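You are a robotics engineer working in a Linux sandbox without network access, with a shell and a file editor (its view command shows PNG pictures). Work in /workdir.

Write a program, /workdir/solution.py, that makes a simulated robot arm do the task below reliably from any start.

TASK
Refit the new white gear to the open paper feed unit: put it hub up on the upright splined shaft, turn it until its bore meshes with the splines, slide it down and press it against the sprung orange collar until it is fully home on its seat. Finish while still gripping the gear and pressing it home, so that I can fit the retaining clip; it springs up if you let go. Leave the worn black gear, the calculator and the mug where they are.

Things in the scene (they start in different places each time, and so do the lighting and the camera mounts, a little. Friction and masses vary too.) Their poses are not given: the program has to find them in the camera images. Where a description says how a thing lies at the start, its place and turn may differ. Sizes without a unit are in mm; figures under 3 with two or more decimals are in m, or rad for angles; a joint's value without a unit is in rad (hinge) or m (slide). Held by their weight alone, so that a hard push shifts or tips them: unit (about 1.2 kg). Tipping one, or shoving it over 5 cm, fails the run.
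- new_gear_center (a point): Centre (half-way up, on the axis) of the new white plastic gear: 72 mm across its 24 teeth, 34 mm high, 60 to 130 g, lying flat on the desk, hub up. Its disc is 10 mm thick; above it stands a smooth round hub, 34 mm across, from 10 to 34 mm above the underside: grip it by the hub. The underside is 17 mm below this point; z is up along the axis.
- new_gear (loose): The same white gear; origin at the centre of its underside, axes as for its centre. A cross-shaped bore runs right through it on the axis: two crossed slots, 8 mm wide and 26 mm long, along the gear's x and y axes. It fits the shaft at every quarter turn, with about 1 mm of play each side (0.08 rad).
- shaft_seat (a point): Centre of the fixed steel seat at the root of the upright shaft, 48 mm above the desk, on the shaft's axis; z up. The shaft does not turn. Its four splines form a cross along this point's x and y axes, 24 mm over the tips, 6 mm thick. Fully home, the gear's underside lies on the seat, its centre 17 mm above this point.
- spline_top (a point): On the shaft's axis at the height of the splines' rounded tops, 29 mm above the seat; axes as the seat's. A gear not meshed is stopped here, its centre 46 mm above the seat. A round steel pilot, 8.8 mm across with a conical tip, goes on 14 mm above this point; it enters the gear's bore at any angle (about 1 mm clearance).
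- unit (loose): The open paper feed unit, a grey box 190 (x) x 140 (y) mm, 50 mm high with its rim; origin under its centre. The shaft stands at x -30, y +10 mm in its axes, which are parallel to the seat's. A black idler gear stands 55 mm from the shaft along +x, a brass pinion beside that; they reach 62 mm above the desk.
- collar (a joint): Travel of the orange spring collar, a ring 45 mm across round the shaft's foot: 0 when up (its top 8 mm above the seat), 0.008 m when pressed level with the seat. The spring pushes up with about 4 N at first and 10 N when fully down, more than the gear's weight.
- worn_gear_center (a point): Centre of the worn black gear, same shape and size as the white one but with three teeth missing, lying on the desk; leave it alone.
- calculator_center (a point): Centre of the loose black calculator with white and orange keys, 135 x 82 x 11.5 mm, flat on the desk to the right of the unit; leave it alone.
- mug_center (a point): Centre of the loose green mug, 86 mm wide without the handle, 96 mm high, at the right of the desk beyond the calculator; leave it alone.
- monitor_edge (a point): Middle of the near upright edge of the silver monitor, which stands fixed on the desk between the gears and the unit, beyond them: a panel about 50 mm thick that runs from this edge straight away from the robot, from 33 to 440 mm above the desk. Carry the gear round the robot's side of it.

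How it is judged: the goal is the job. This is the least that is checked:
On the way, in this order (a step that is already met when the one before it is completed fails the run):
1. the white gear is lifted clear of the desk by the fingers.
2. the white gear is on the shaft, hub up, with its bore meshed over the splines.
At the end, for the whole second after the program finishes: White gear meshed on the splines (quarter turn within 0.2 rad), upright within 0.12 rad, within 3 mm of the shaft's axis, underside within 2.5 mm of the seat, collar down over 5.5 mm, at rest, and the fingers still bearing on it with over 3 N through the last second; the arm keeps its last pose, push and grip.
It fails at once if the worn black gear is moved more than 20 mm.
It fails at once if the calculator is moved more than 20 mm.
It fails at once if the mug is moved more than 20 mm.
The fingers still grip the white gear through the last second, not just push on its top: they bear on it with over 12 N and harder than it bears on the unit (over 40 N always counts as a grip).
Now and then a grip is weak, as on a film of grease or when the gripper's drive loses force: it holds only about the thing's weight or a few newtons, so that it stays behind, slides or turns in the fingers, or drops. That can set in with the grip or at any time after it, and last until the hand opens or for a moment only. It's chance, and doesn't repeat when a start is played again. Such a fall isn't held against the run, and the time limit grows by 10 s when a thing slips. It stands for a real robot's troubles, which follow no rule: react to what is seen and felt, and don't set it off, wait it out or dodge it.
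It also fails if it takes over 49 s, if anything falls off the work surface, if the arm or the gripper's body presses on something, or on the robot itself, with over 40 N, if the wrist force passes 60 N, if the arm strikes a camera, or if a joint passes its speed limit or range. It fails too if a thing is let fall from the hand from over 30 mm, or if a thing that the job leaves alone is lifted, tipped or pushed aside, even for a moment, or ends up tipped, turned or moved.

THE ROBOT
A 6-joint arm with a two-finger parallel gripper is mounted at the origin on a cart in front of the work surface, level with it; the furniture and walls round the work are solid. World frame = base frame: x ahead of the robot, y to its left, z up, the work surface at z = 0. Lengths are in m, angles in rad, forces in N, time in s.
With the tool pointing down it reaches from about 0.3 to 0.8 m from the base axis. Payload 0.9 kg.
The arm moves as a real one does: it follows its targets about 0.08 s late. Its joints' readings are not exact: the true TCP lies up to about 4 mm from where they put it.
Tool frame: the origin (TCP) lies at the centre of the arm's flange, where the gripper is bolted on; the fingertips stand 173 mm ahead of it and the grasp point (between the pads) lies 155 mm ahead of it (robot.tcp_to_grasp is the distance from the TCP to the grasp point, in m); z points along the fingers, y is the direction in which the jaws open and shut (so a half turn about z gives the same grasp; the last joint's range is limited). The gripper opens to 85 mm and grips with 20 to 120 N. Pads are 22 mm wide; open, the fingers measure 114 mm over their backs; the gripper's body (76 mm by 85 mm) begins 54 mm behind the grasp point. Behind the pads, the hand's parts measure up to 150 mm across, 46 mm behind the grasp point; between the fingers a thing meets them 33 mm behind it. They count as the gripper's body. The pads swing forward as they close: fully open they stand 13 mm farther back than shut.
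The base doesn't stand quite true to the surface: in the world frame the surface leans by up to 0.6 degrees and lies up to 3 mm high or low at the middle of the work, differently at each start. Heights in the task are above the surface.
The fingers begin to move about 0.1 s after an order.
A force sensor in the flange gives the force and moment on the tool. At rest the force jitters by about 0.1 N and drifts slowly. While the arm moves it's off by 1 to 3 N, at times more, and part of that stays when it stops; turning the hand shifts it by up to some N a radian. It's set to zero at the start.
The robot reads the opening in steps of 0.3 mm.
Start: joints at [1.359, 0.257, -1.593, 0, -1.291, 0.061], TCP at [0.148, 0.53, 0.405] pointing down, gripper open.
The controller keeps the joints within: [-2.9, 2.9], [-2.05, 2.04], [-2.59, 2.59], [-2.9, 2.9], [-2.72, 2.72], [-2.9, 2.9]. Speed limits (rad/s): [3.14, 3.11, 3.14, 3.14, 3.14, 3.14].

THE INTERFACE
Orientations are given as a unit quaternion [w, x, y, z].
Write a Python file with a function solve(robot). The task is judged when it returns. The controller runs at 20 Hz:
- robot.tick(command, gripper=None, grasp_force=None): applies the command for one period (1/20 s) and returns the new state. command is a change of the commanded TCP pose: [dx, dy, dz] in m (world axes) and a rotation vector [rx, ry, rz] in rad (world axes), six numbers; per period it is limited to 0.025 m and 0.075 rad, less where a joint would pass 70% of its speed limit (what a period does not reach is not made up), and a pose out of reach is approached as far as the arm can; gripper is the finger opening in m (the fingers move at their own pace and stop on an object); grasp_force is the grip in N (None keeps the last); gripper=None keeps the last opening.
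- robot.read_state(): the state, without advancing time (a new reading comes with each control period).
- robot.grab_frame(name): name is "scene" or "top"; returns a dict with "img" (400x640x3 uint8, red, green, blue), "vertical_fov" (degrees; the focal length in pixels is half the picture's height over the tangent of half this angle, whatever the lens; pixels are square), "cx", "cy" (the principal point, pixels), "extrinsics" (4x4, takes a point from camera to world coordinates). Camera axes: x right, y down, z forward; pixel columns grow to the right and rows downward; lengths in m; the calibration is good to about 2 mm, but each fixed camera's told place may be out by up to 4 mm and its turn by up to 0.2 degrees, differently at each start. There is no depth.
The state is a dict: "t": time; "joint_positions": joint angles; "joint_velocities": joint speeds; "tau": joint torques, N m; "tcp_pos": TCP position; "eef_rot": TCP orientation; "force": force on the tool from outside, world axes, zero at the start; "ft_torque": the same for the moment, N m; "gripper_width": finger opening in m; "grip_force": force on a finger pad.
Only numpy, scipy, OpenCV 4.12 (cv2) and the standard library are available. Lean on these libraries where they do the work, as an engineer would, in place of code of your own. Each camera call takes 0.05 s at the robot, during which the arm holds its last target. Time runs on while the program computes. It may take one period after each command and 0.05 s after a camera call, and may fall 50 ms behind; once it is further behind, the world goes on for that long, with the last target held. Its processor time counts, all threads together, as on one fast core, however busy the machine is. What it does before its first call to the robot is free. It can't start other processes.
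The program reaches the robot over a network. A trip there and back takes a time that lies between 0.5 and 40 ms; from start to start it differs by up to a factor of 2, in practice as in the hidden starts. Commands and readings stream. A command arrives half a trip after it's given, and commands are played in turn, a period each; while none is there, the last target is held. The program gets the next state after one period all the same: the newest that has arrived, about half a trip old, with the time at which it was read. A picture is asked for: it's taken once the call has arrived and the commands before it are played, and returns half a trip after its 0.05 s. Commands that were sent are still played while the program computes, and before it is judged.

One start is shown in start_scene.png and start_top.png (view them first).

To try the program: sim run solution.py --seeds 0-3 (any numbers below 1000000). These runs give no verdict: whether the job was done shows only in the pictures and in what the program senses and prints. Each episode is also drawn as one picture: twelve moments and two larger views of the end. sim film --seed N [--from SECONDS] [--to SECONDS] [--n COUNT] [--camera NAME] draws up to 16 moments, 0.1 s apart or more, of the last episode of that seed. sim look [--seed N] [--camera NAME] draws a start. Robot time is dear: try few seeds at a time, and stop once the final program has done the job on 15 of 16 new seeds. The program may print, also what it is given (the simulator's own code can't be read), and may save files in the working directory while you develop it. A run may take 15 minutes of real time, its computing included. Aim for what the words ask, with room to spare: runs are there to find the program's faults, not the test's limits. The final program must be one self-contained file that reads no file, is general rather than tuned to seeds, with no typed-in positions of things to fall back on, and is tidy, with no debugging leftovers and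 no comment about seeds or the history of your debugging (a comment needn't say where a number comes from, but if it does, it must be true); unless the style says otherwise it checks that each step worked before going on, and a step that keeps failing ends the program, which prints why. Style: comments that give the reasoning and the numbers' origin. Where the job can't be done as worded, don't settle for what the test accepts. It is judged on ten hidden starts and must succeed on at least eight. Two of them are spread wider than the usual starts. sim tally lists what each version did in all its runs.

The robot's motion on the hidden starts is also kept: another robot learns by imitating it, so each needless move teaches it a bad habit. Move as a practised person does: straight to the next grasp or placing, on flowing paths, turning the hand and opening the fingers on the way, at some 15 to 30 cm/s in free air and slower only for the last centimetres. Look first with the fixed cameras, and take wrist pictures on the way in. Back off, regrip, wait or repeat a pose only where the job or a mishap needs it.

View /workdir/start_scene.png

View /workdir/start_top.png

```bash
cd /workdir; ls -la; sim --help; sim run --help; sim look --help; sim film --help; nproc; python3 -c "import numpy, scipy, cv2; print(numpy.__version__, scipy.__version__, cv2.__version__)"; pip list 2>/dev/null
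```

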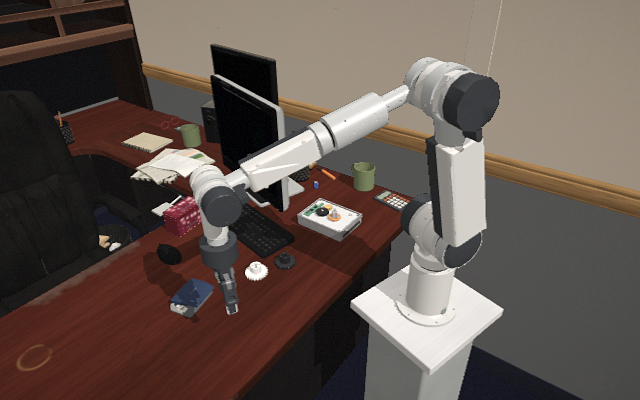

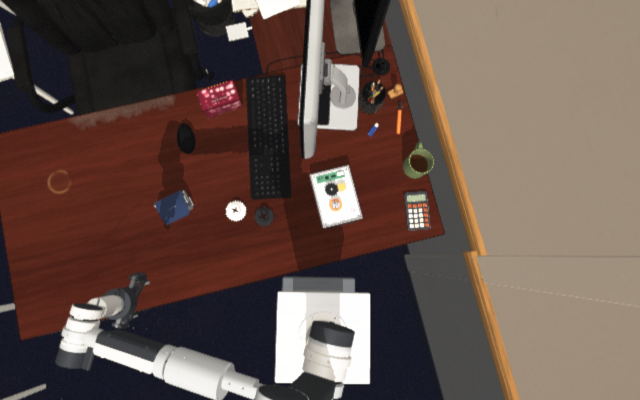

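```text
total 700
drwxr-xr-x  3 agent agent   4096 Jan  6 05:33 .
drwxr-xr-x 23 root  root    4096 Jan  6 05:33 ..
drwxr-xr-x  2 agent agent   4096 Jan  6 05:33 pics
-rw-r--r--  1 agent agent 365415 Jan  1  1970 start_scene.png
-rw-r--r--  1 agent agent 332149 Jan  1  1970 start_top.png
usage: sim [-h] {run,look,film,tally} ...

positional arguments:
  {run,look,film,tally}

options:
  -h, --help            show this help message and exit
usage: sim run [-h] [--seeds SEEDS] [--film] program

positional arguments:
  program

options:
  -h, --help     show this help message and exit
  --seeds SEEDS
  --film
usage: sim look [-h] [--seed SEED] [--camera CAMERA]

options:
  -h, --help       show this help message and exit
  --seed SEED
  --camera CAMERA
usage: sim film [-h] [--seed SEED] [--from START] [--to STOP] [--n N]
                [--camera CAMERA]

options:
  -h, --help       show this help message and exit
  --seed SEED
  --from START
  --to STOP
  --n N
  --camera CAMERA
4
2.3.5 1.16.1 4.12.0
```

```bash
cd /workdir; mkdir -p data; cat > probe.py <<'E'
import numpy as np, pickle, time, os, glob
def solve(robot):
    s=robot.read_state()
    print(s, robot.tcp_to_grasp, [a for a in dir(robot) if not a.startswith('_')])
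    fr={n:[robot.grab_frame(n) for _ in range(3)] for n in ("top","scene")}
    for n in fr:
        f=fr[n][0]; print(n,{k:v for k,v in f.items() if k!='img'})
    print(robot.read_state()['t'])
    k=len(glob.glob('data/p*.pkl'))
    pickle.dump((s,fr),open('data/p%03d.pkl'%k,'wb'))
E
sim run probe.py --seeds 0-1; ls data pics; sim look --seed 2 --camera top; ls pics
```

```text
seed 0: ran (1.62 s)
  peaks (forces smoothed over 0.04 s; joint_speed as a share of its limit): {'wrist_N': 0.02, 'joint_speed': 0.0}
  printed:
    {'t': 0.0, 'joint_positions': array([ 1.35858680e+00,  2.57649833e-01, -1.59394399e+00,  7.45937978e-05,
           -1.29109901e+00,  6.05646835e-02]), 'joint_velocities': array([ 0.00105793, -0.00060082, -0.00158892, -0.00090293, -0.00234598,
           -0.00015359]), 'tau': array([ 5.94439842e-03, -2.63306342e+01,  1.28729396e+01, -6.01858988e-01,
           -1.11523634e-02,  9.20003176e-03]), 'tcp_pos': array([0.14815203, 0.52957038, 0.40415058]), 'eef_rot': array([ 3.31201343e-04,  7.96688016e-01,  6.04390521e-01, -4.40673217e-04]), 'force': array([0., 0., 0.]), 'ft_torque': array([-8.58500131e-05, -1.20793711e-03,  7.30693721e-04]), 'grip_force': 0.0, 'gripper_width': 0.08539999999999999} 0.1547 ['Unreachable', 'grab_frame', 'read_state', 'tcp_to_grasp', 'tick']
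    top {'vertical_fov': 50.942823947590135, 'cx': 317.4471204907075, 'cy': 203.03098626830896, 'extrinsics': array([[ 0.00405468, -0.9899614 ,  0.14127979,  0.2767564 ],
           [-0.99998626, -0.00354461,  0.00386183,  0.05480855],
           [-0.00332228, -0.1412935 , -0.98996218,  1.45756022],
           [ 0.        ,  0.        ,  0.        ,  1.        ]])}
    scene {'vertical_fov': 49.462675937600395, 'cx': 313.7616141686032, 'cy': 199.57988549131818, 'extrinsics': array([[-0.6237043 , -0.41209324,  0.66420788, -0.53092576],
           [-0.78117736,  0.35848339, -0.51112777,  0.7684498 ],
           [-0.02747519, -0.83765675, -0.54550553,  0.94058688],
           [ 0.        ,  0.        ,  0.        ,  1.        ]])}
    0.3167
seed 1: ran (1.61 s)
  peaks (forces smoothed over 0.04 s; joint_speed as a share of its limit): {'wrist_N': 0.07, 'joint_speed': 0.0}
  printed:
    {'t': 0.0, 'joint_positions': array([ 1.35860760e+00,  2.57661309e-01, -1.59395023e+00,  5.97461645e-05,
           -1.29109665e+00,  6.06081874e-02]), 'joint_velocities': array([-4.90961233e-04,  3.81362848e-04, -1.66567235e-03, -9.37316267e-05,
            1.38614294e-03,  1.58812609e-03]), 'tau': array([-1.56159588e-01, -2.61328735e+01,  1.67913399e+01, -6.12450926e-01,
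            2.94458274e-02,  2.13493157e-02]), 'tcp_pos': array([0.14814298, 0.52957345, 0.40414216]), 'eef_rot': array([ 3.41626112e-04,  7.96693635e-01,  6.04383107e-01, -4.41834247e-04]), 'force': array([0., 0., 0.]), 'ft_torque': array([0.01400068, 0.00933325, 0.00527561]), 'grip_force': 0.0, 'gripper_width': 0.08539999999999999} 0.1547 ['Unreachable', 'grab_frame', 'read_state', 'tcp_to_grasp', 'tick']
    top {'vertical_fov': 50.942823947590135, 'cx': 317.4471204907075, 'cy': 203.03098626830896, 'extrinsics': array([[-0.01921335, -0.99389488,  0.10864533,  0.29078115],
           [-0.99979469,  0.01839973, -0.00848641,  0.05227096],
           [ 0.00643555, -0.10878607, -0.99404435,  1.4531385 ],
           [ 0.        ,  0.        ,  0.        ,  1.        ]])}
    scene {'vertical_fov': 49.462675937600395, 'cx': 313.7616141686032, 'cy': 199.57988549131818, 'extrinsics': array([[-0.59640626, -0.4397678 ,  0.67149375, -0.50798165],
           [-0.80268185,  0.32551413, -0.49974232,  0.79198964],
           [ 0.00118988, -0.8370453 , -0.5471323 ,  0.9457301 ],
           [ 0.        ,  0.        ,  0.        ,  1.        ]])}
    0.3083
2 run
data:
p000.pkl
p001.pkl

pics:
picture: /workdir/pics/look_1.png
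look_1.png
```

```bash
cd /workdir; sed -i '/print/d' probe.py; sed -i 's/^    for n in fr:$//' probe.py; cat probe.py; sim run probe.py --seeds 2-11 | grep -c ran; ls data; cat > crop.py <<'E'
import pickle,glob,cv2,numpy as np
def proj(f,P):
    E=np.linalg.inv(f['extrinsics']); p=np.asarray(P)@E[:3,:3].T+E[:3,3]; F=200/np.tan(np.radians(f['vertical_fov'])/2)
    return np.stack([F*p[...,0]/p[...,2]+f['cx'],F*p[...,1]/p[...,2]+f['cy']],-1)
for n,box in (('top',(190,130,460,260)),('scene',(200,160,430,300))):
    t=[]
    for p in sorted(glob.glob('data/p*.pkl')):
        s,fr=pickle.load(open(p,'rb'))
        im=fr[n][0]['img'][box[1]:box[3],box[0]:box[2],::-1]
        t.append(cv2.resize(im,None,fx=2,fy=2,interpolation=cv2.INTER_CUBIC))
    cv2.imwrite(f'pics/all_{n}.png',np.vstack([np.hstack(t[i:i+3]) for i in range(0,12,3)]))
E
python3 crop.py
```

View /workdir/pics/all_top.png

View /workdir/pics/all_scene.png

```text
import numpy as np, pickle, time, os, glob
def solve(robot):
    s=robot.read_state()
    fr={n:[robot.grab_frame(n) for _ in range(3)] for n in ("top","scene")}

    k=len(glob.glob('data/p*.pkl'))
    pickle.dump((s,fr),open('data/p%03d.pkl'%k,'wb'))
10
p000.pkl
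p001.pkl
p002.pkl
p003.pkl
p004.pkl
p005.pkl
p006.pkl
p007.pkl
p008.pkl
p009.pkl
p010.pkl
p011.pkl
```

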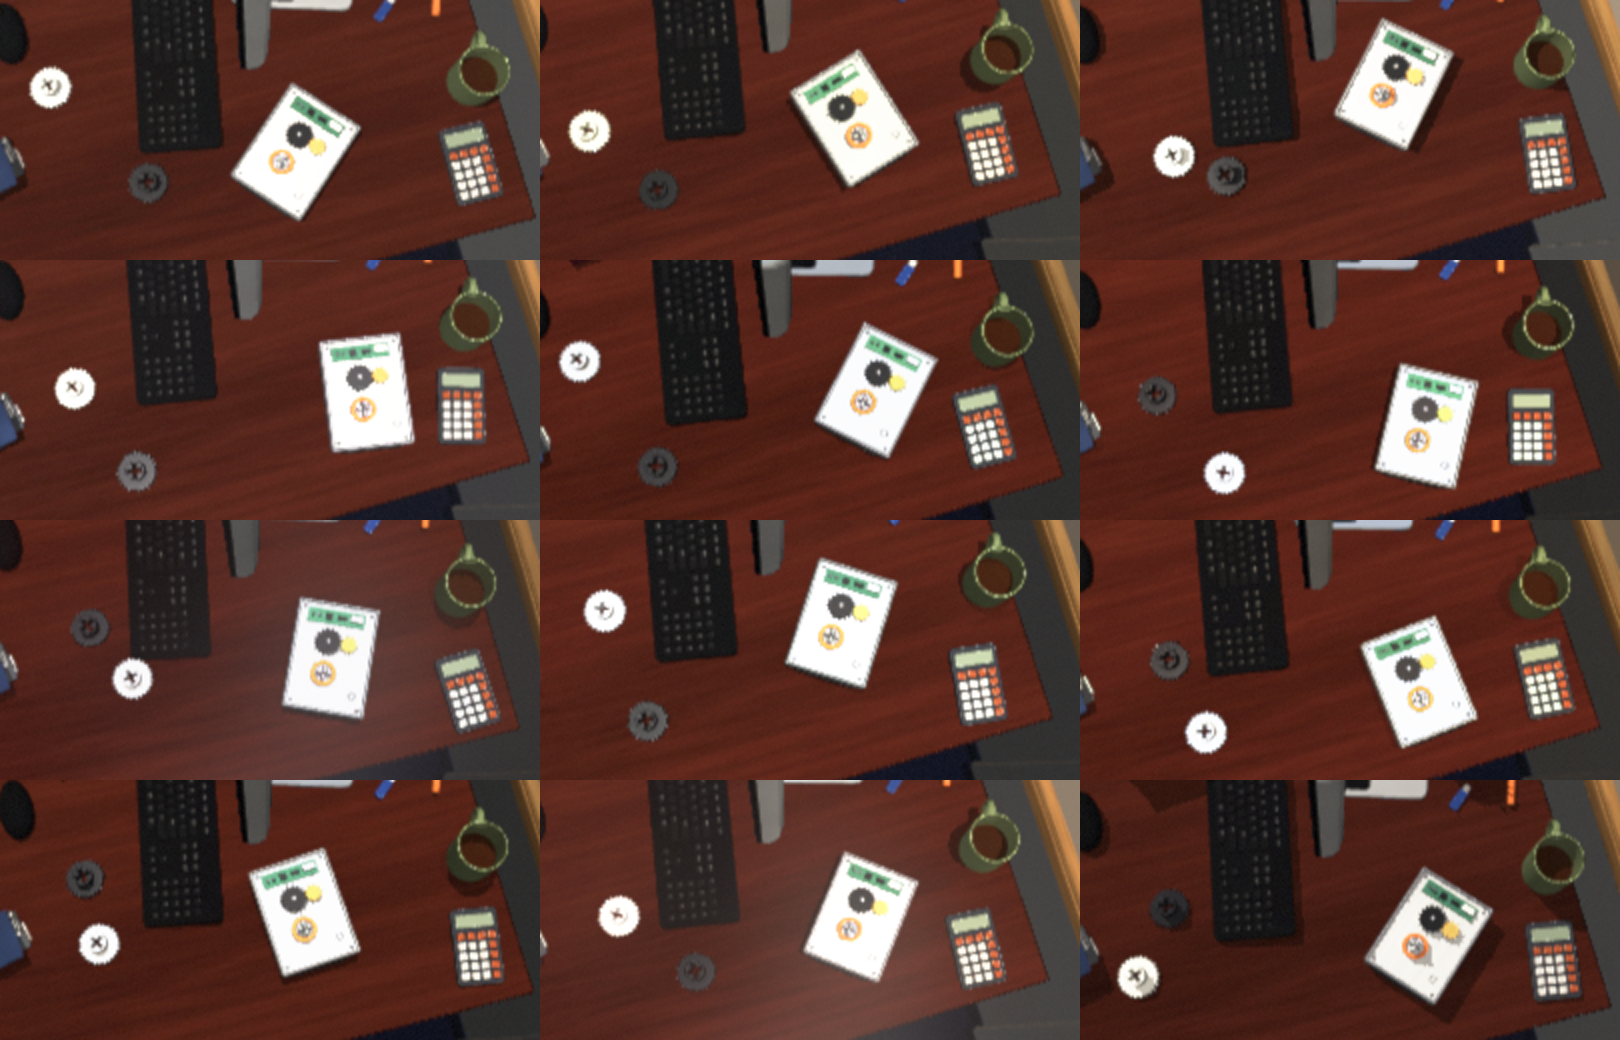

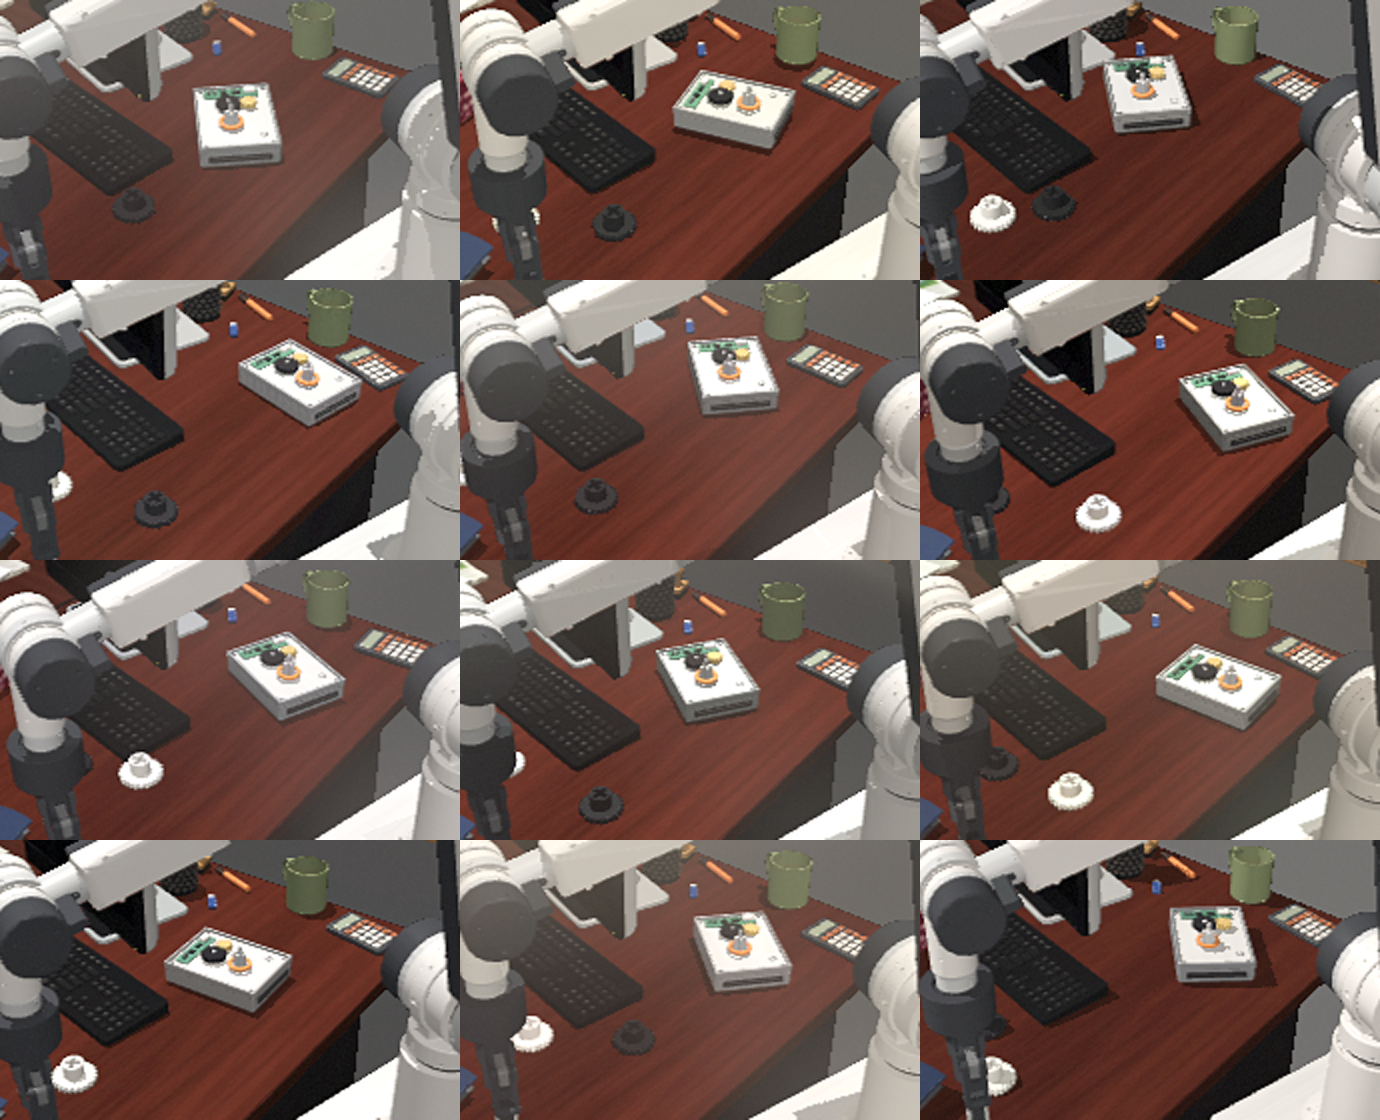

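```bash
cd /workdir; cat > util.py <<'E'
import pickle,glob,cv2,numpy as np
def proj(f,P):
    E=np.linalg.inv(f['extrinsics']); p=np.asarray(P)@E[:3,:3].T+E[:3,3]; F=200/np.tan(np.radians(f['vertical_fov'])/2)
    return np.stack([F*p[...,0]/p[...,2]+f['cx'],F*p[...,1]/p[...,2]+f['cy']],-1)
def back(f,uv,z):
    E=f['extrinsics'];F=200/np.tan(np.radians(f['vertical_fov'])/2)
    d=E[:3,:3]@np.array([(uv[0]-f['cx'])/F,(uv[1]-f['cy'])/F,1]); return E[:3,3]+d*(z-E[2,3])/d[2]
def load(i): return pickle.load(open('data/p%03d.pkl'%i,'rb'))
E
cat > z.py <<'E'
from util import *
T=[];G=[]
for i in range(12):
    s,fr=load(i); f=fr['top'][0]; im=f['img']
    print(i,[np.abs(fr[n][0]['img'].astype(float)-fr[n][1]['img']).mean() for n in fr], f['extrinsics'][:3,3], fr['scene'][0]['extrinsics'][:3,3])
    m=(im.min(2)>170).astype(np.uint8); m[:135]=0;m[260:]=0;m[:,:195]=0;m[:,400:]=0
    n,l,st,c=cv2.connectedComponentsWithStats(m)
    o=np.argsort(-st[1:,4])+1
    u=c[o[0]];g=c[o[1]]
    print(back(f,u,.05),back(f,g,.01))
    x,y=map(int,u);T.append(cv2.resize(im[y-38:y+38,x-38:x+38,::-1],None,fx=7,fy=7,interpolation=cv2.INTER_NEAREST))
    x,y=map(int,g);G.append(cv2.resize(im[y-14:y+14,x-14:x+14,::-1],None,fx=14,fy=14,interpolation=cv2.INTER_NEAREST))
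cv2.imwrite('pics/u.png',np.vstack([np.hstack(T[i:i+3]) for i in (0,9)]))
cv2.imwrite('pics/g.png',np.vstack([np.hstack(G[i:i+4]) for i in (0,4,8)]))
E
python3 z.py
```

View /workdir/pics/u.png

View /workdir/pics/g.png

```text
0 [np.float64(1.07709375), np.float64(0.9310299479166667)] [0.2767564  0.05480855 1.45756022] [-0.53092576  0.7684498   0.94058688]
[ 0.46244448 -0.00417077  0.05      ] [0.58753485 0.42268991 0.01      ]
1 [np.float64(1.1025065104166667), np.float64(1.0566966145833334)] [0.29078115 0.05227096 1.4531385 ] [-0.50798165  0.79198964  0.9457301 ]
[ 0.48414308 -0.06404518  0.05      ] [0.48238666 0.39583233 0.01      ]
2 [np.float64(1.10496484375), np.float64(1.1344505208333333)] [0.26067145 0.03465224 1.47754868] [-0.53677731  0.7652016   0.94695602]
[ 0.55743285 -0.05431398  0.05      ] [0.45750638 0.33435782 0.01      ]
3 [np.float64(1.0774388020833334), np.float64(1.0689309895833334)] [0.2641442  0.04011922 1.46968553] [-0.53557173  0.78027106  0.938381  ]
[ 0.47157735 -0.14214867  0.05      ] [0.49867047 0.36802352 0.01      ]
4 [np.float64(1.2427994791666668), np.float64(1.0343528645833333)] [0.28905702 0.05253233 1.45331417] [-0.51385144  0.79609982  0.96549977]
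[ 0.50057154 -0.09720529  0.05      ] [0.58089295 0.4111536  0.01      ]
5 [np.float64(1.241875), np.float64(1.22830078125)] [0.25460064 0.03781599 1.47793746] [-0.52496735  0.79200404  0.94156201]
[ 0.42440427 -0.10987418  0.05      ] [0.36170513 0.2406616  0.01      ]
6 [np.float64(1.1321263020833334), np.float64(1.1159010416666666)] [0.27353933 0.02872228 1.48194165] [-0.50695188  0.79818329  0.9699057 ]
[ 0.46630014 -0.09008135  0.05      ] [0.43520205 0.25636217 0.01      ]
7 [np.float64(1.1534817708333334), np.float64(1.0526041666666666)] [0.27378953 0.0496962  1.44875034] [-0.54885705  0.77111035  0.93456137]
[ 0.51933003 -0.05576939  0.05      ] [0.56060128 0.35135601 0.01      ]
8 [np.float64(1.2113776041666666), np.float64(1.0244583333333332)] [0.25835225 0.05914894 1.46909852] [-0.54378032  0.79273388  0.95779953]
[ 0.436157  -0.1072704  0.05     ] [0.36865522 0.26434531 0.01      ]
9 [np.float64(1.2519296875), np.float64(1.1811796875)] [0.26057663 0.04988123 1.47531907] [-0.52703313  0.8081074   0.93835766]
[ 0.48779216 -0.02234885  0.05      ] [0.44181529 0.34060486 0.01      ]
10 [np.float64(0.9877890625), np.float64(0.93094140625)] [0.27686837 0.04236402 1.48460397] [-0.53784633  0.78945322  0.94422626]
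[ 0.46826465 -0.08633903  0.05      ] [0.49416929 0.33722858 0.01      ]
11 [np.float64(1.2145325520833334), np.float64(1.0968697916666668)] [0.25070229 0.05382814 1.44550317] [-0.54711675  0.79999535  0.94708827]
[ 0.45578703 -0.10233216  0.05      ] [0.39897865 0.38983364 0.01      ]
```

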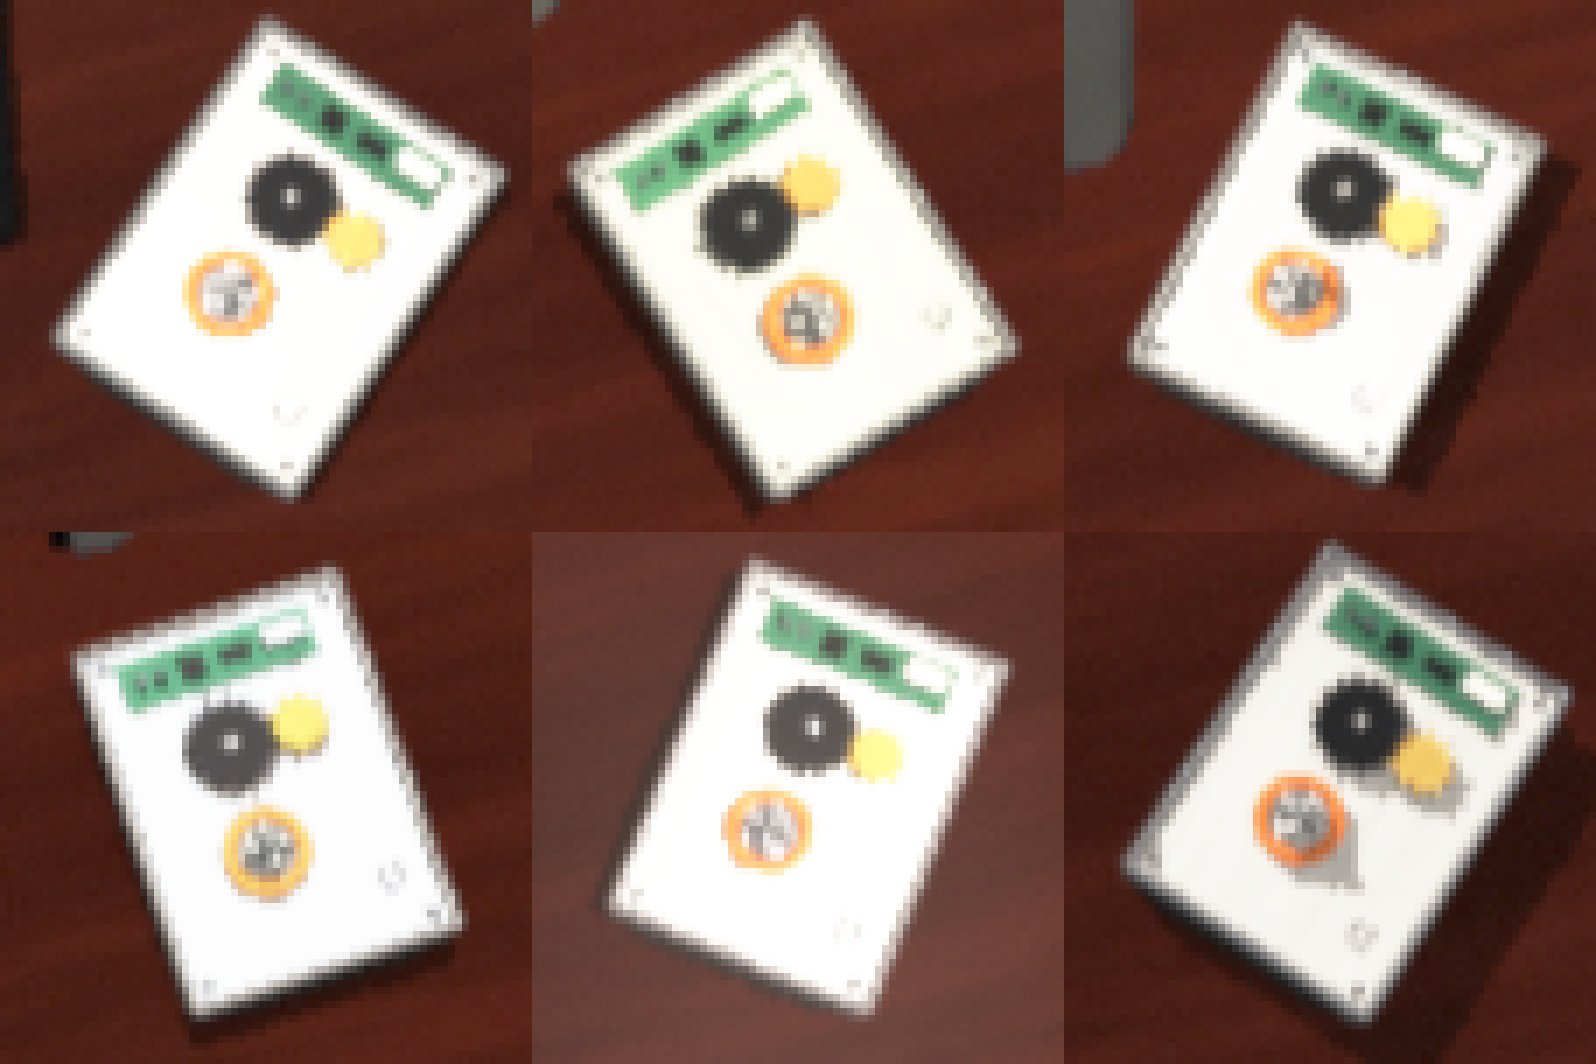

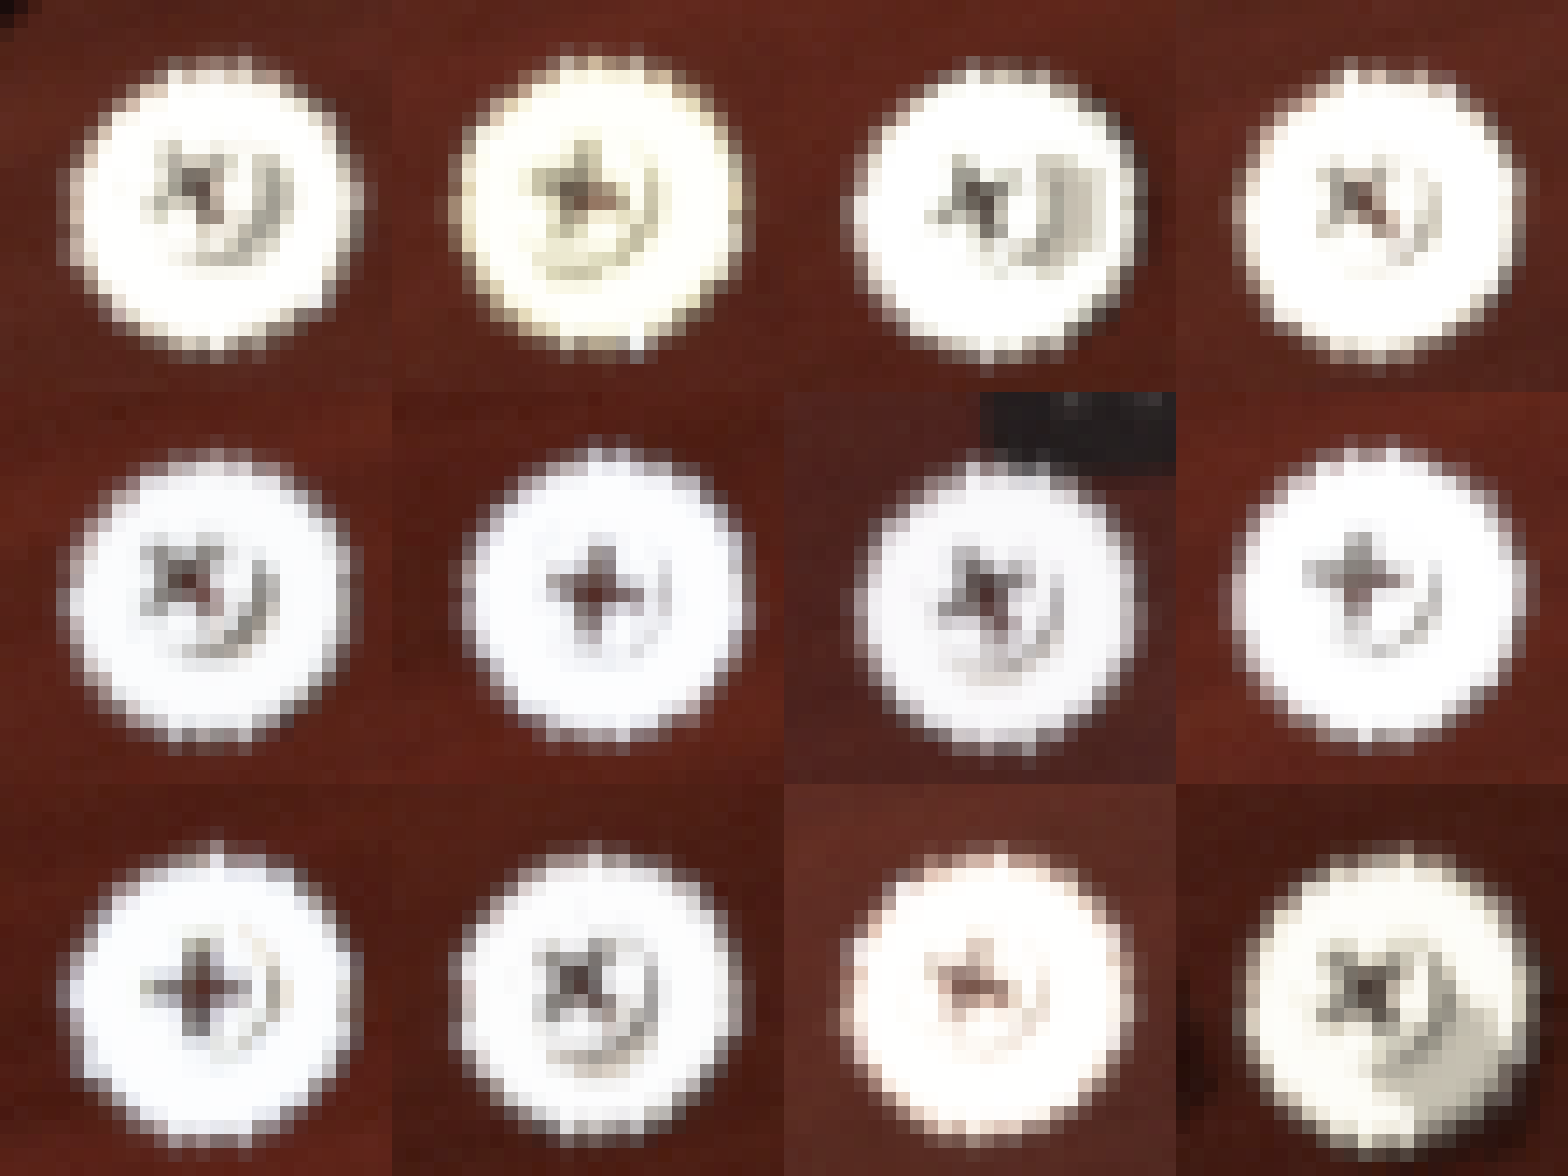

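```bash
cd /workdir; cat > z2.py <<'E'
from util import *
def ortho(f,z,x0,x1,y0,y1,res):
    xs=np.arange(x1,x0,-res);ys=np.arange(y1,y0,-res)
    X,Y=np.meshgrid(xs,ys,indexing='ij')
    uv=proj(f,np.stack([X,Y,np.full_like(X,z)],-1)).astype(np.float32)
    return cv2.remap(f['img'],uv[...,0],uv[...,1],cv2.INTER_CUBIC)
T=[]
for i in (0,2,3,6,10,11):
    s,fr=load(i)
    im=ortho(fr['top'][0],0.033,0.2,0.9,-0.5,0.7,0.0015)[...,::-1].copy()
    for x in np.arange(.2,.91,.1): cv2.line(im,(0,int((0.9-x)/.0015)),(15,int((0.9-x)/.0015)),(0,255,0))
    for y in np.arange(-.5,.71,.1): cv2.line(im,(int((0.7-y)/.0015),0),(int((0.7-y)/.0015),15),(0,255,0))
    T.append(im)
cv2.imwrite('pics/o.png',np.vstack([np.hstack(T[i:i+2]) for i in (0,2,4)]))
T=[]
for i in (0,1,2,5,10,11):
    s,fr=load(i); f=fr['top'][0]; im=f['img']
    m=(im.min(2)>170).astype(np.uint8); m[:135]=0;m[260:]=0;m[:,:195]=0;m[:,400:]=0
    n,l,st,c=cv2.connectedComponentsWithStats(m)
    o=np.argsort(-st[1:,4])+1
    P=back(f,c[o[0]],.05); f=fr['scene'][0];x,y=proj(f,P).astype(int)
    T.append(cv2.resize(f['img'][y-25:y+28,x-34:x+34,::-1],None,fx=8,fy=8,interpolation=cv2.INTER_NEAREST))
cv2.imwrite('pics/u.png',np.vstack([np.hstack(T[i:i+3]) for i in (0,3)]))
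E
python3 z2.py
```

View /workdir/pics/o.png

View /workdir/pics/u.png

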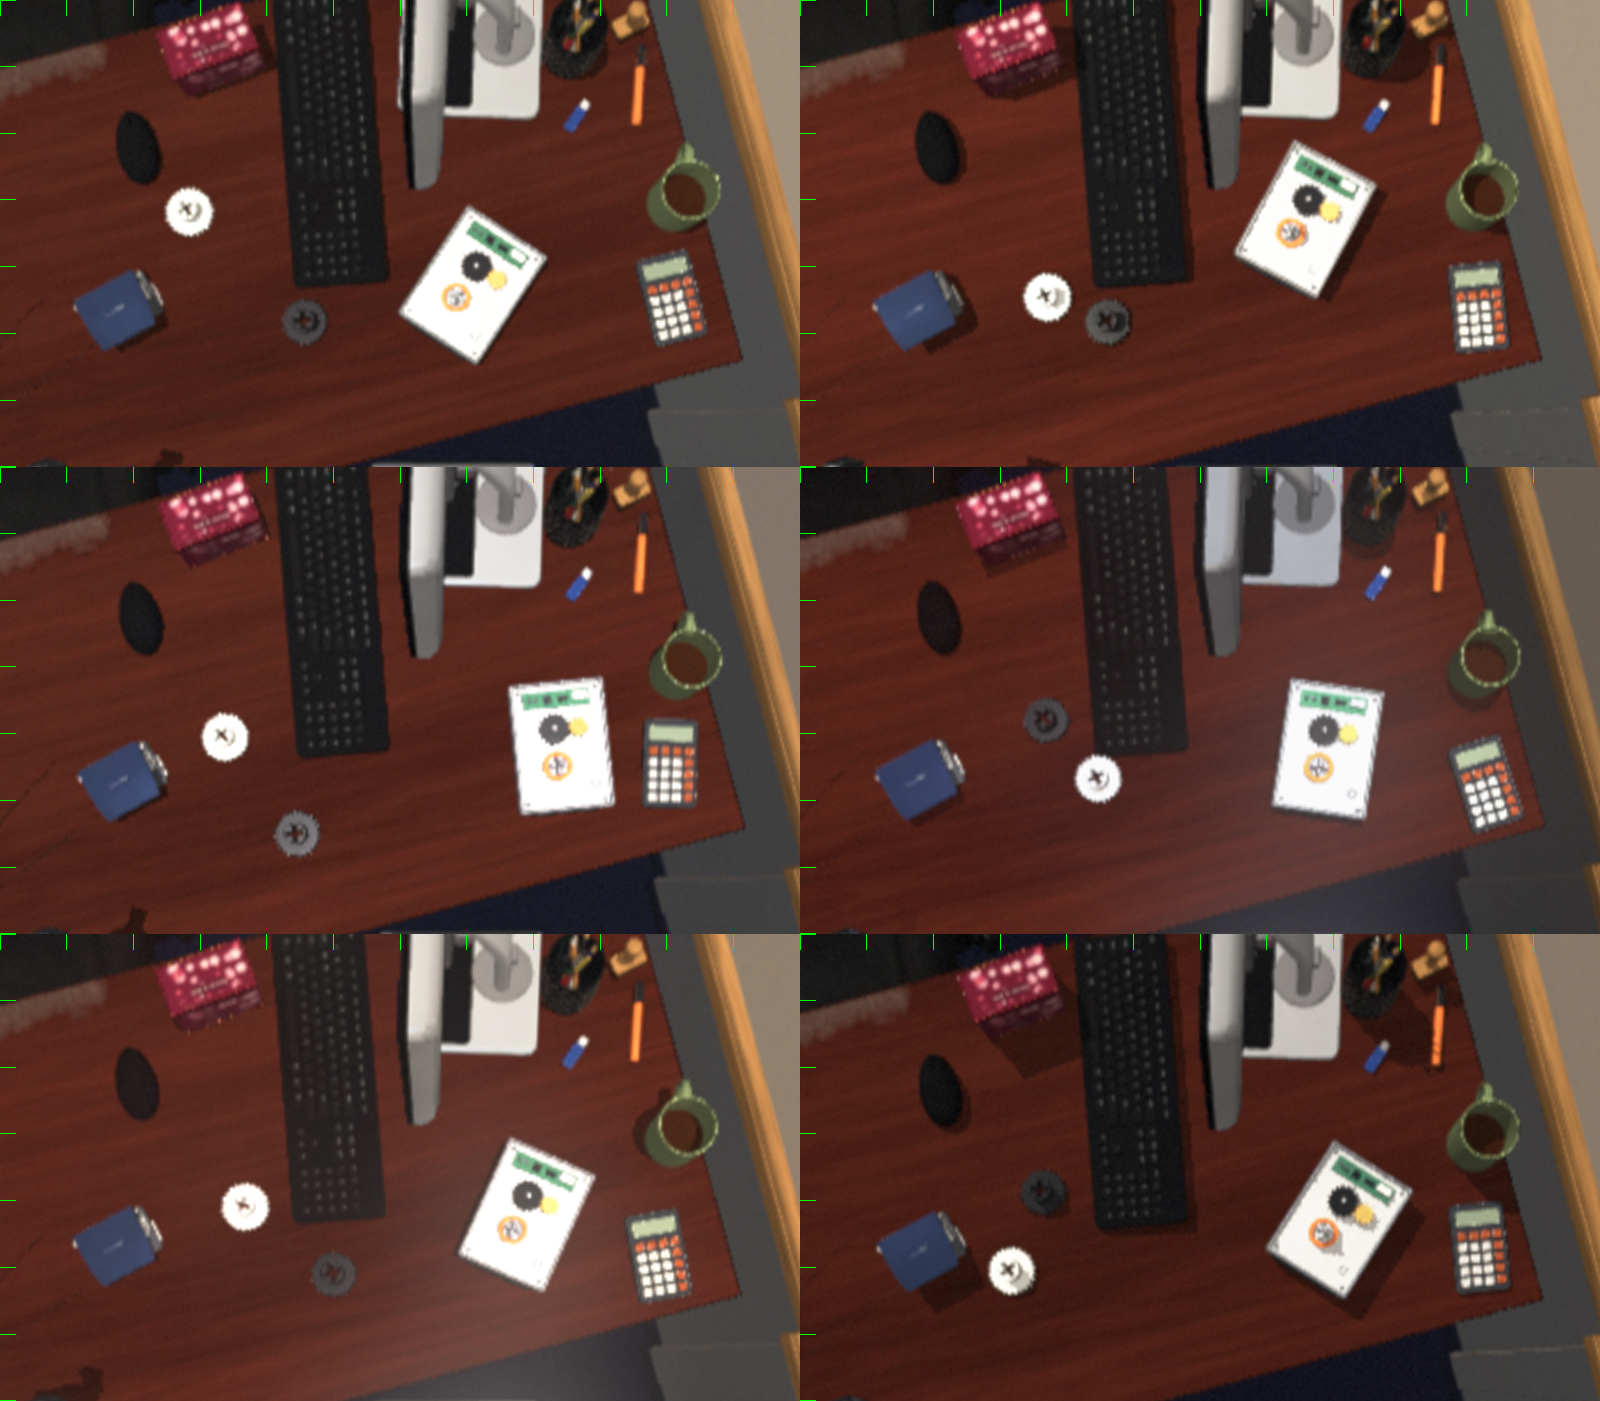

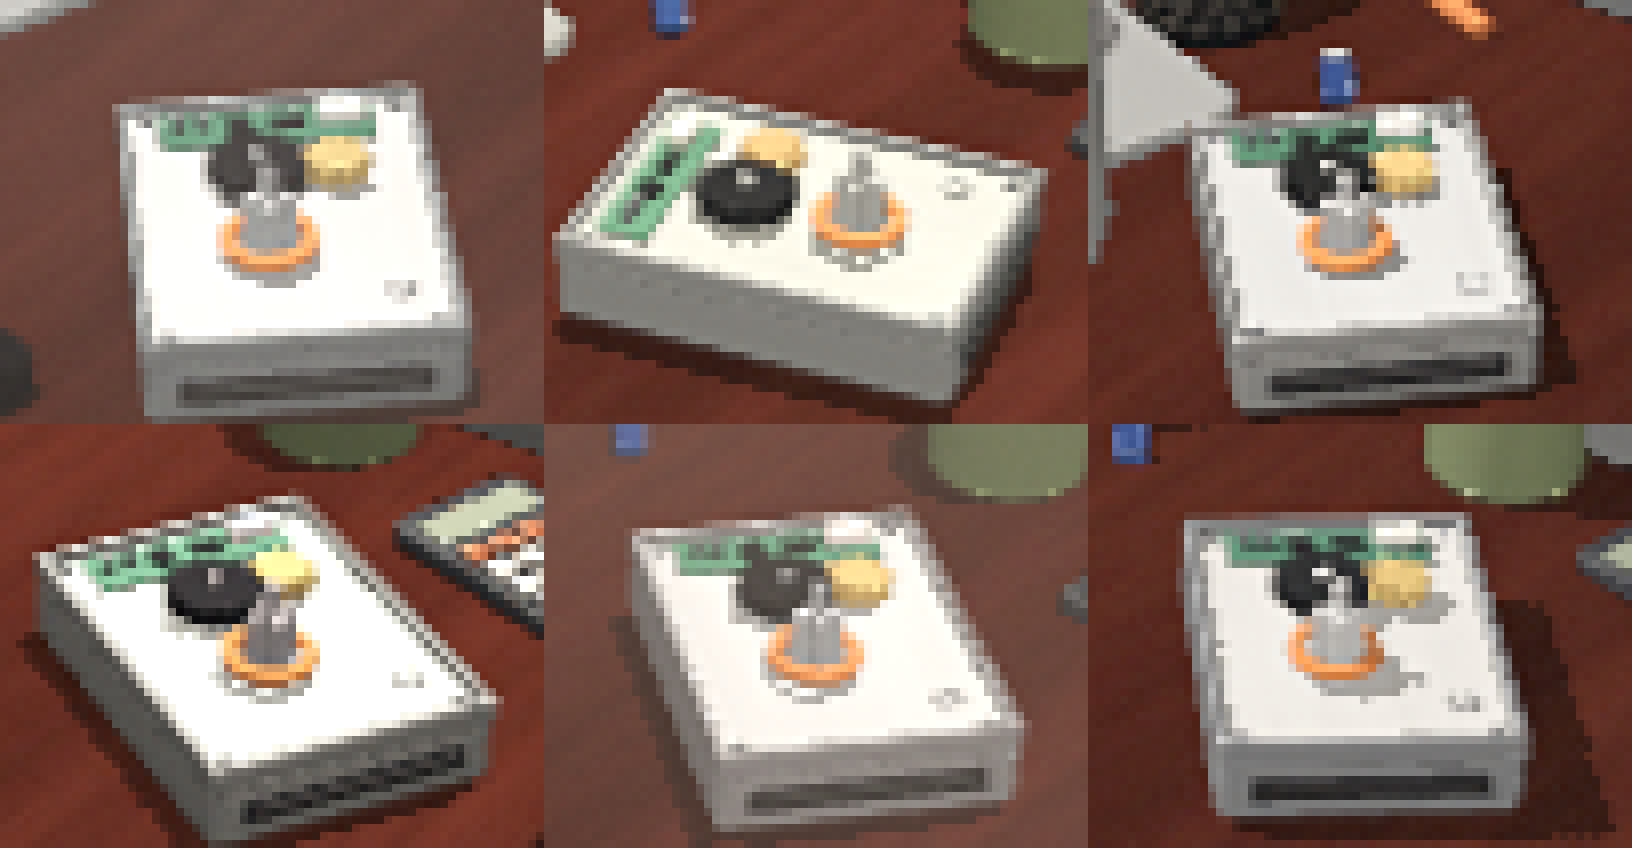

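```bash
cd /workdir; cat > vis.py <<'E'
import cv2, numpy as np
from scipy.optimize import least_squares
from scipy.special import expit
cv2.setNumThreads(1)
GEAR_R=.036; DISC_H=.010; GEAR_H=.034; HUB_R=.017
SEAT_Z=.048; COLLAR_R=.0225; COLLAR_Z=.056
def unit_vec(a): return np.stack([np.cos(a),np.sin(a)],-1)
class View:
    def __init__(s,f):
        s.img=f['img']; h=s.img.shape[0]
        s.f=h/2/np.tan(np.radians(f['vertical_fov'])/2)
        E=np.asarray(f['extrinsics']); s.eye=E[:3,3]
        s.M=np.array([[s.f,0,f['cx']],[0,s.f,f['cy']],[0,0,1]])@E[:3,:3].T
    def H(s,z):
        return s.M@np.array([[1,0,-s.eye[0]],[0,1,-s.eye[1]],[0,0,z-s.eye[2]]])
    def pixel(s,xy,z):
        xy=np.asarray(xy,float); return cv2.perspectiveTransform(xy.reshape(-1,1,2),s.H(z)).reshape(xy.shape)
    def ground(s,uv,z):
        uv=np.asarray(uv,float); return cv2.perspectiveTransform(uv.reshape(-1,1,2),np.linalg.inv(s.H(z))).reshape(uv.shape)
    def sample(s,ch,xy,z):
        uv=s.pixel(xy,z).astype(np.float32)
        return cv2.remap(ch,uv.reshape(-1,uv.shape[-2],2),None,cv2.INTER_LINEAR).reshape(uv.shape[:-1])
    def plan(s,z):
        A=np.array([[RES,0,ORG[0]],[0,RES,ORG[1]],[0,0,1]])
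        return cv2.warpPerspective(s.img,s.H(z)@A,SIZE,flags=cv2.INTER_LINEAR|cv2.WARP_INVERSE_MAP)
    def patch(s,xy,z,r):
        u,v=np.round(s.pixel(xy,z)).astype(int); n=int(r*s.f/np.linalg.norm(np.r_[xy,z]-s.eye))+1
        U,V=np.meshgrid(np.arange(u-n,u+n+1),np.arange(v-n,v+n+1))
        uv=np.c_[U.ravel(),V.ravel()]
        return uv,s.img[uv[:,1],uv[:,0]].astype(float)
RES=.0025; ORG=np.array([.15,-.7]); SIZE=(280,560)
def ring(r0,r1,R):
    n=int(R/RES)+1; y,x=np.mgrid[-n:n+1,-n:n+1]*RES; r=np.hypot(x,y); k=((r>=r0)&(r<r1)).astype(np.float32); return k/k.sum()
def peak(score):
    _,best,_,at=cv2.minMaxLoc(score); return ORG+RES*np.array(at),best
def seg_dist(c,a,b):
    d=b-a; t=np.clip(((c-a)*d).sum(1)/(d*d).sum(1),0,1); return np.linalg.norm(a+t[:,None]*d-c,axis=1)
def find_gear(v):
    white=(v.plan(DISC_H).min(2)>130).astype(np.float32)
    xy,sc=peak(cv2.filter2D(white,-1,ring(.018,.031,.05)-ring(.040,.048,.05)))
    uv,rgb=v.patch(xy,DISC_H,.045); p=v.ground(uv,DISC_H)
    k=np.abs(np.linalg.norm(p-xy,axis=1)-.035)<.009; p=p[k]; w=rgb[k,1:].mean(1)
    def res(q): return q[3]+q[4]*expit((q[2]-np.linalg.norm(p-q[:2],axis=1))/.0011)-w
    fit=least_squares(res,[*xy,.034,30,220],x_scale=[.001]*3+[10,10],max_nfev=10)
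    c=fit.x[:2]; d=p-c; a=np.arctan2(d[:,1],d[:,0]); r=np.hypot(*d.T)
    z=(-fit.fun*np.exp(-((r-.0345)/.003)**2)*np.exp(24j*a)).sum()
    # cross
    uv,rgb=v.patch(c,GEAR_H,.02); p=v.ground(uv,GEAR_H)-c; k=np.hypot(*p.T)<.0145; p=p[k]; w=rgb[k,2]
    ang=np.radians(np.arange(0,90,1.5)); sh=np.array([(i,j) for i in (-1,0,1) for j in (-1,0,1)])*.001
    q=p[None]-sh[:,None]
    A=np.abs(q@unit_vec(ang).T);B=np.abs(q@unit_vec(ang+np.pi/2).T)
    m=expit((.004-np.minimum(A,B))/.001)*expit((.013-np.maximum(A,B))/.001)
    m-=m.mean(1,keepdims=True); m/=np.linalg.norm(m,axis=1,keepdims=True); w=w.mean()-w; w/=np.linalg.norm(w)
    cc=np.einsum('spa,p->sa',m,w); i,j=np.unravel_index(cc.argmax(),cc.shape)
    return c,ang[j],dict(sc=sc,R=fit.x[2],teeth=np.degrees(np.angle(z))/24%15,amp=abs(z),cc=cc.max(),sh=sh[i])
def orange(rgb):
    rgb=rgb.astype(np.float32); return np.clip(rgb[...,0]-rgb[...,2],0,None)*(rgb[...,0]>150)
def fit_collar(v,xy,th=.005):
    uv,rgb=v.patch(xy,COLLAR_Z,.032); a=v.ground(uv,COLLAR_Z); b=v.ground(uv,COLLAR_Z-th)
    w=rgb[:,0]-rgb[:,2]
    for it in range(2):
        r=seg_dist(xy,a,b); ra=np.linalg.norm(a-xy,axis=1)
        k=(ra>.019)&(r<.028)
        def res(q): return q[3]+q[4]*expit((q[2]-seg_dist(q[:2],a[k],b[k]))/.0009)-w[k]
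        fit=least_squares(res,[*xy,COLLAR_R,0,150],x_scale=[.001]*3+[10,10],max_nfev=8,loss='soft_l1',f_scale=15)
        xy=fit.x[:2]
    return xy,fit.x[2:]
def find_unit(v):
    xy,sc=peak(cv2.filter2D(orange(v.plan(COLLAR_Z)),-1,ring(.016,.022,.032)-ring(0,.012,.032)-ring(.026,.031,.032)))
    xy,info=fit_collar(v,xy)
    t=np.linspace(-.9,.9,12); one=np.ones_like(t)
    side=np.vstack([np.c_[one,t],np.c_[-one,t],np.c_[t,one],np.c_[t,-one]])
    ch=v.img[...,1].astype(np.float32); ang=np.radians(np.arange(-180,180,.5)); rot=np.exp(1j*ang)[:,None]
    def bright(g):
        p=(side*(np.array([.095,.07])+g)+[.03,-.01])@[1,1j]*rot
        return v.sample(ch,np.stack([p.real,p.imag],-1)+xy,.05).mean(1)
    s=bright(-.002)-bright(.002)
    return xy,ang[s.argmax()],dict(sc=sc,info=info,edge=s.max())
E
cat > t1.py <<'E'
from util import load; from vis import *; import time
np.set_printoptions(precision=4,suppress=True,linewidth=200)
for i in range(12):
    s,fr=load(i); v=View(fr['top'][0]); t=time.process_time()
    c,a,d=find_gear(v); t1=time.process_time(); u,y,e=find_unit(v); t2=time.process_time()
    print(i,c,'%.1f (%.1f) teeth %.1f amp %.0f cc %.2f R %.4f sc %.2f'%(np.degrees(a),np.degrees(a)%15,d['teeth'],d['amp'],d['cc'],d['R'],d['sc']),d['sh'],'|',u,'%.1f'%np.degrees(y),e['info'],'%.0f %.0f'%(e['sc'],e['edge']),'%.3f %.3f'%(t1-t,t2-t1))
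E
python3 t1.py
```

```text
0 [0.5876 0.4224] 34.5 (4.5) teeth 4.1 amp 664 cc 0.85 R 0.0357 sc 1.00 [ 0.    -0.001] | [0.4517 0.017 ] -33.0 [  0.0211  -0.1719 145.9863] 93 87 0.034 0.033
1 [0.4828 0.396 ] 75.0 (0.0) teeth 0.4 amp 736 cc 0.92 R 0.0353 sc 1.00 [0. 0.] | [ 0.4611 -0.0659] 30.5 [  0.0218   8.8912 141.8548] 91 84 0.028 0.031
2 [0.4577 0.3343] 24.0 (9.0) teeth 10.1 amp 740 cc 0.87 R 0.0358 sc 1.00 [0. 0.] | [ 0.5471 -0.0348] -27.5 [  0.0216   5.7231 147.8997] 103 81 0.022 0.023
3 [0.4989 0.3682] 45.0 (0.0) teeth 13.8 amp 611 cc 0.86 R 0.0354 sc 1.00 [0. 0.] | [ 0.4492 -0.1329] 5.5 [  0.0211  -0.4365 136.8503] 86 93 0.022 0.023
4 [0.5811 0.4111] 43.5 (13.5) teeth 14.2 amp 575 cc 0.90 R 0.0349 sc 1.00 [0. 0.] | [ 0.4884 -0.0769] -29.0 [  0.0212  -2.4662 144.407 ] 95 87 0.028 0.026
5 [0.3616 0.241 ] 79.5 (4.5) teeth 6.3 amp 668 cc 0.89 R 0.0351 sc 1.00 [0. 0.] | [ 0.4081 -0.094 ] -15.0 [  0.0211  -2.4754 144.7337] 91 90 0.024 0.026
6 [0.4355 0.2568] 27.0 (12.0) teeth 14.0 amp 623 cc 0.90 R 0.0347 sc 1.00 [0. 0.] | [ 0.4473 -0.0758] -8.5 [  0.0217  -0.9822 128.6587] 95 78 0.028 0.031
7 [0.5608 0.3517] 87.0 (12.0) teeth 10.0 amp 638 cc 0.89 R 0.0357 sc 1.00 [0. 0.] | [ 0.5028 -0.0377] -19.0 [  0.0212  -2.0237 141.3102] 93 90 0.029 0.037
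8 [0.3689 0.2647] 88.5 (13.5) teeth 12.6 amp 740 cc 0.90 R 0.0350 sc 1.00 [0. 0.] | [ 0.4127 -0.1043] 20.0 [  0.0211  -3.4502 144.2565] 93 98 0.031 0.034
9 [0.4421 0.3405] 49.5 (4.5) teeth 3.7 amp 705 cc 0.91 R 0.0350 sc 1.00 [0. 0.] | [ 0.4649 -0.0183] 19.0 [  0.0217  -0.7015 130.9257] 96 89 0.031 0.034
10 [0.4947 0.3373] 69.0 (9.0) teeth 9.2 amp 692 cc 0.84 R 0.0356 sc 1.00 [0. 0.] | [ 0.4547 -0.0663] -24.5 [  0.0209  -0.2006 131.3227] 78 80 0.030 0.030
11 [0.398  0.3889] 39.0 (9.0) teeth 9.7 amp 675 cc 0.94 R 0.0347 sc 1.00 [0. 0.] | [ 0.4494 -0.0826] -31.5 [  0.0217  10.6495 142.8934] 105 69 0.028 0.033
```

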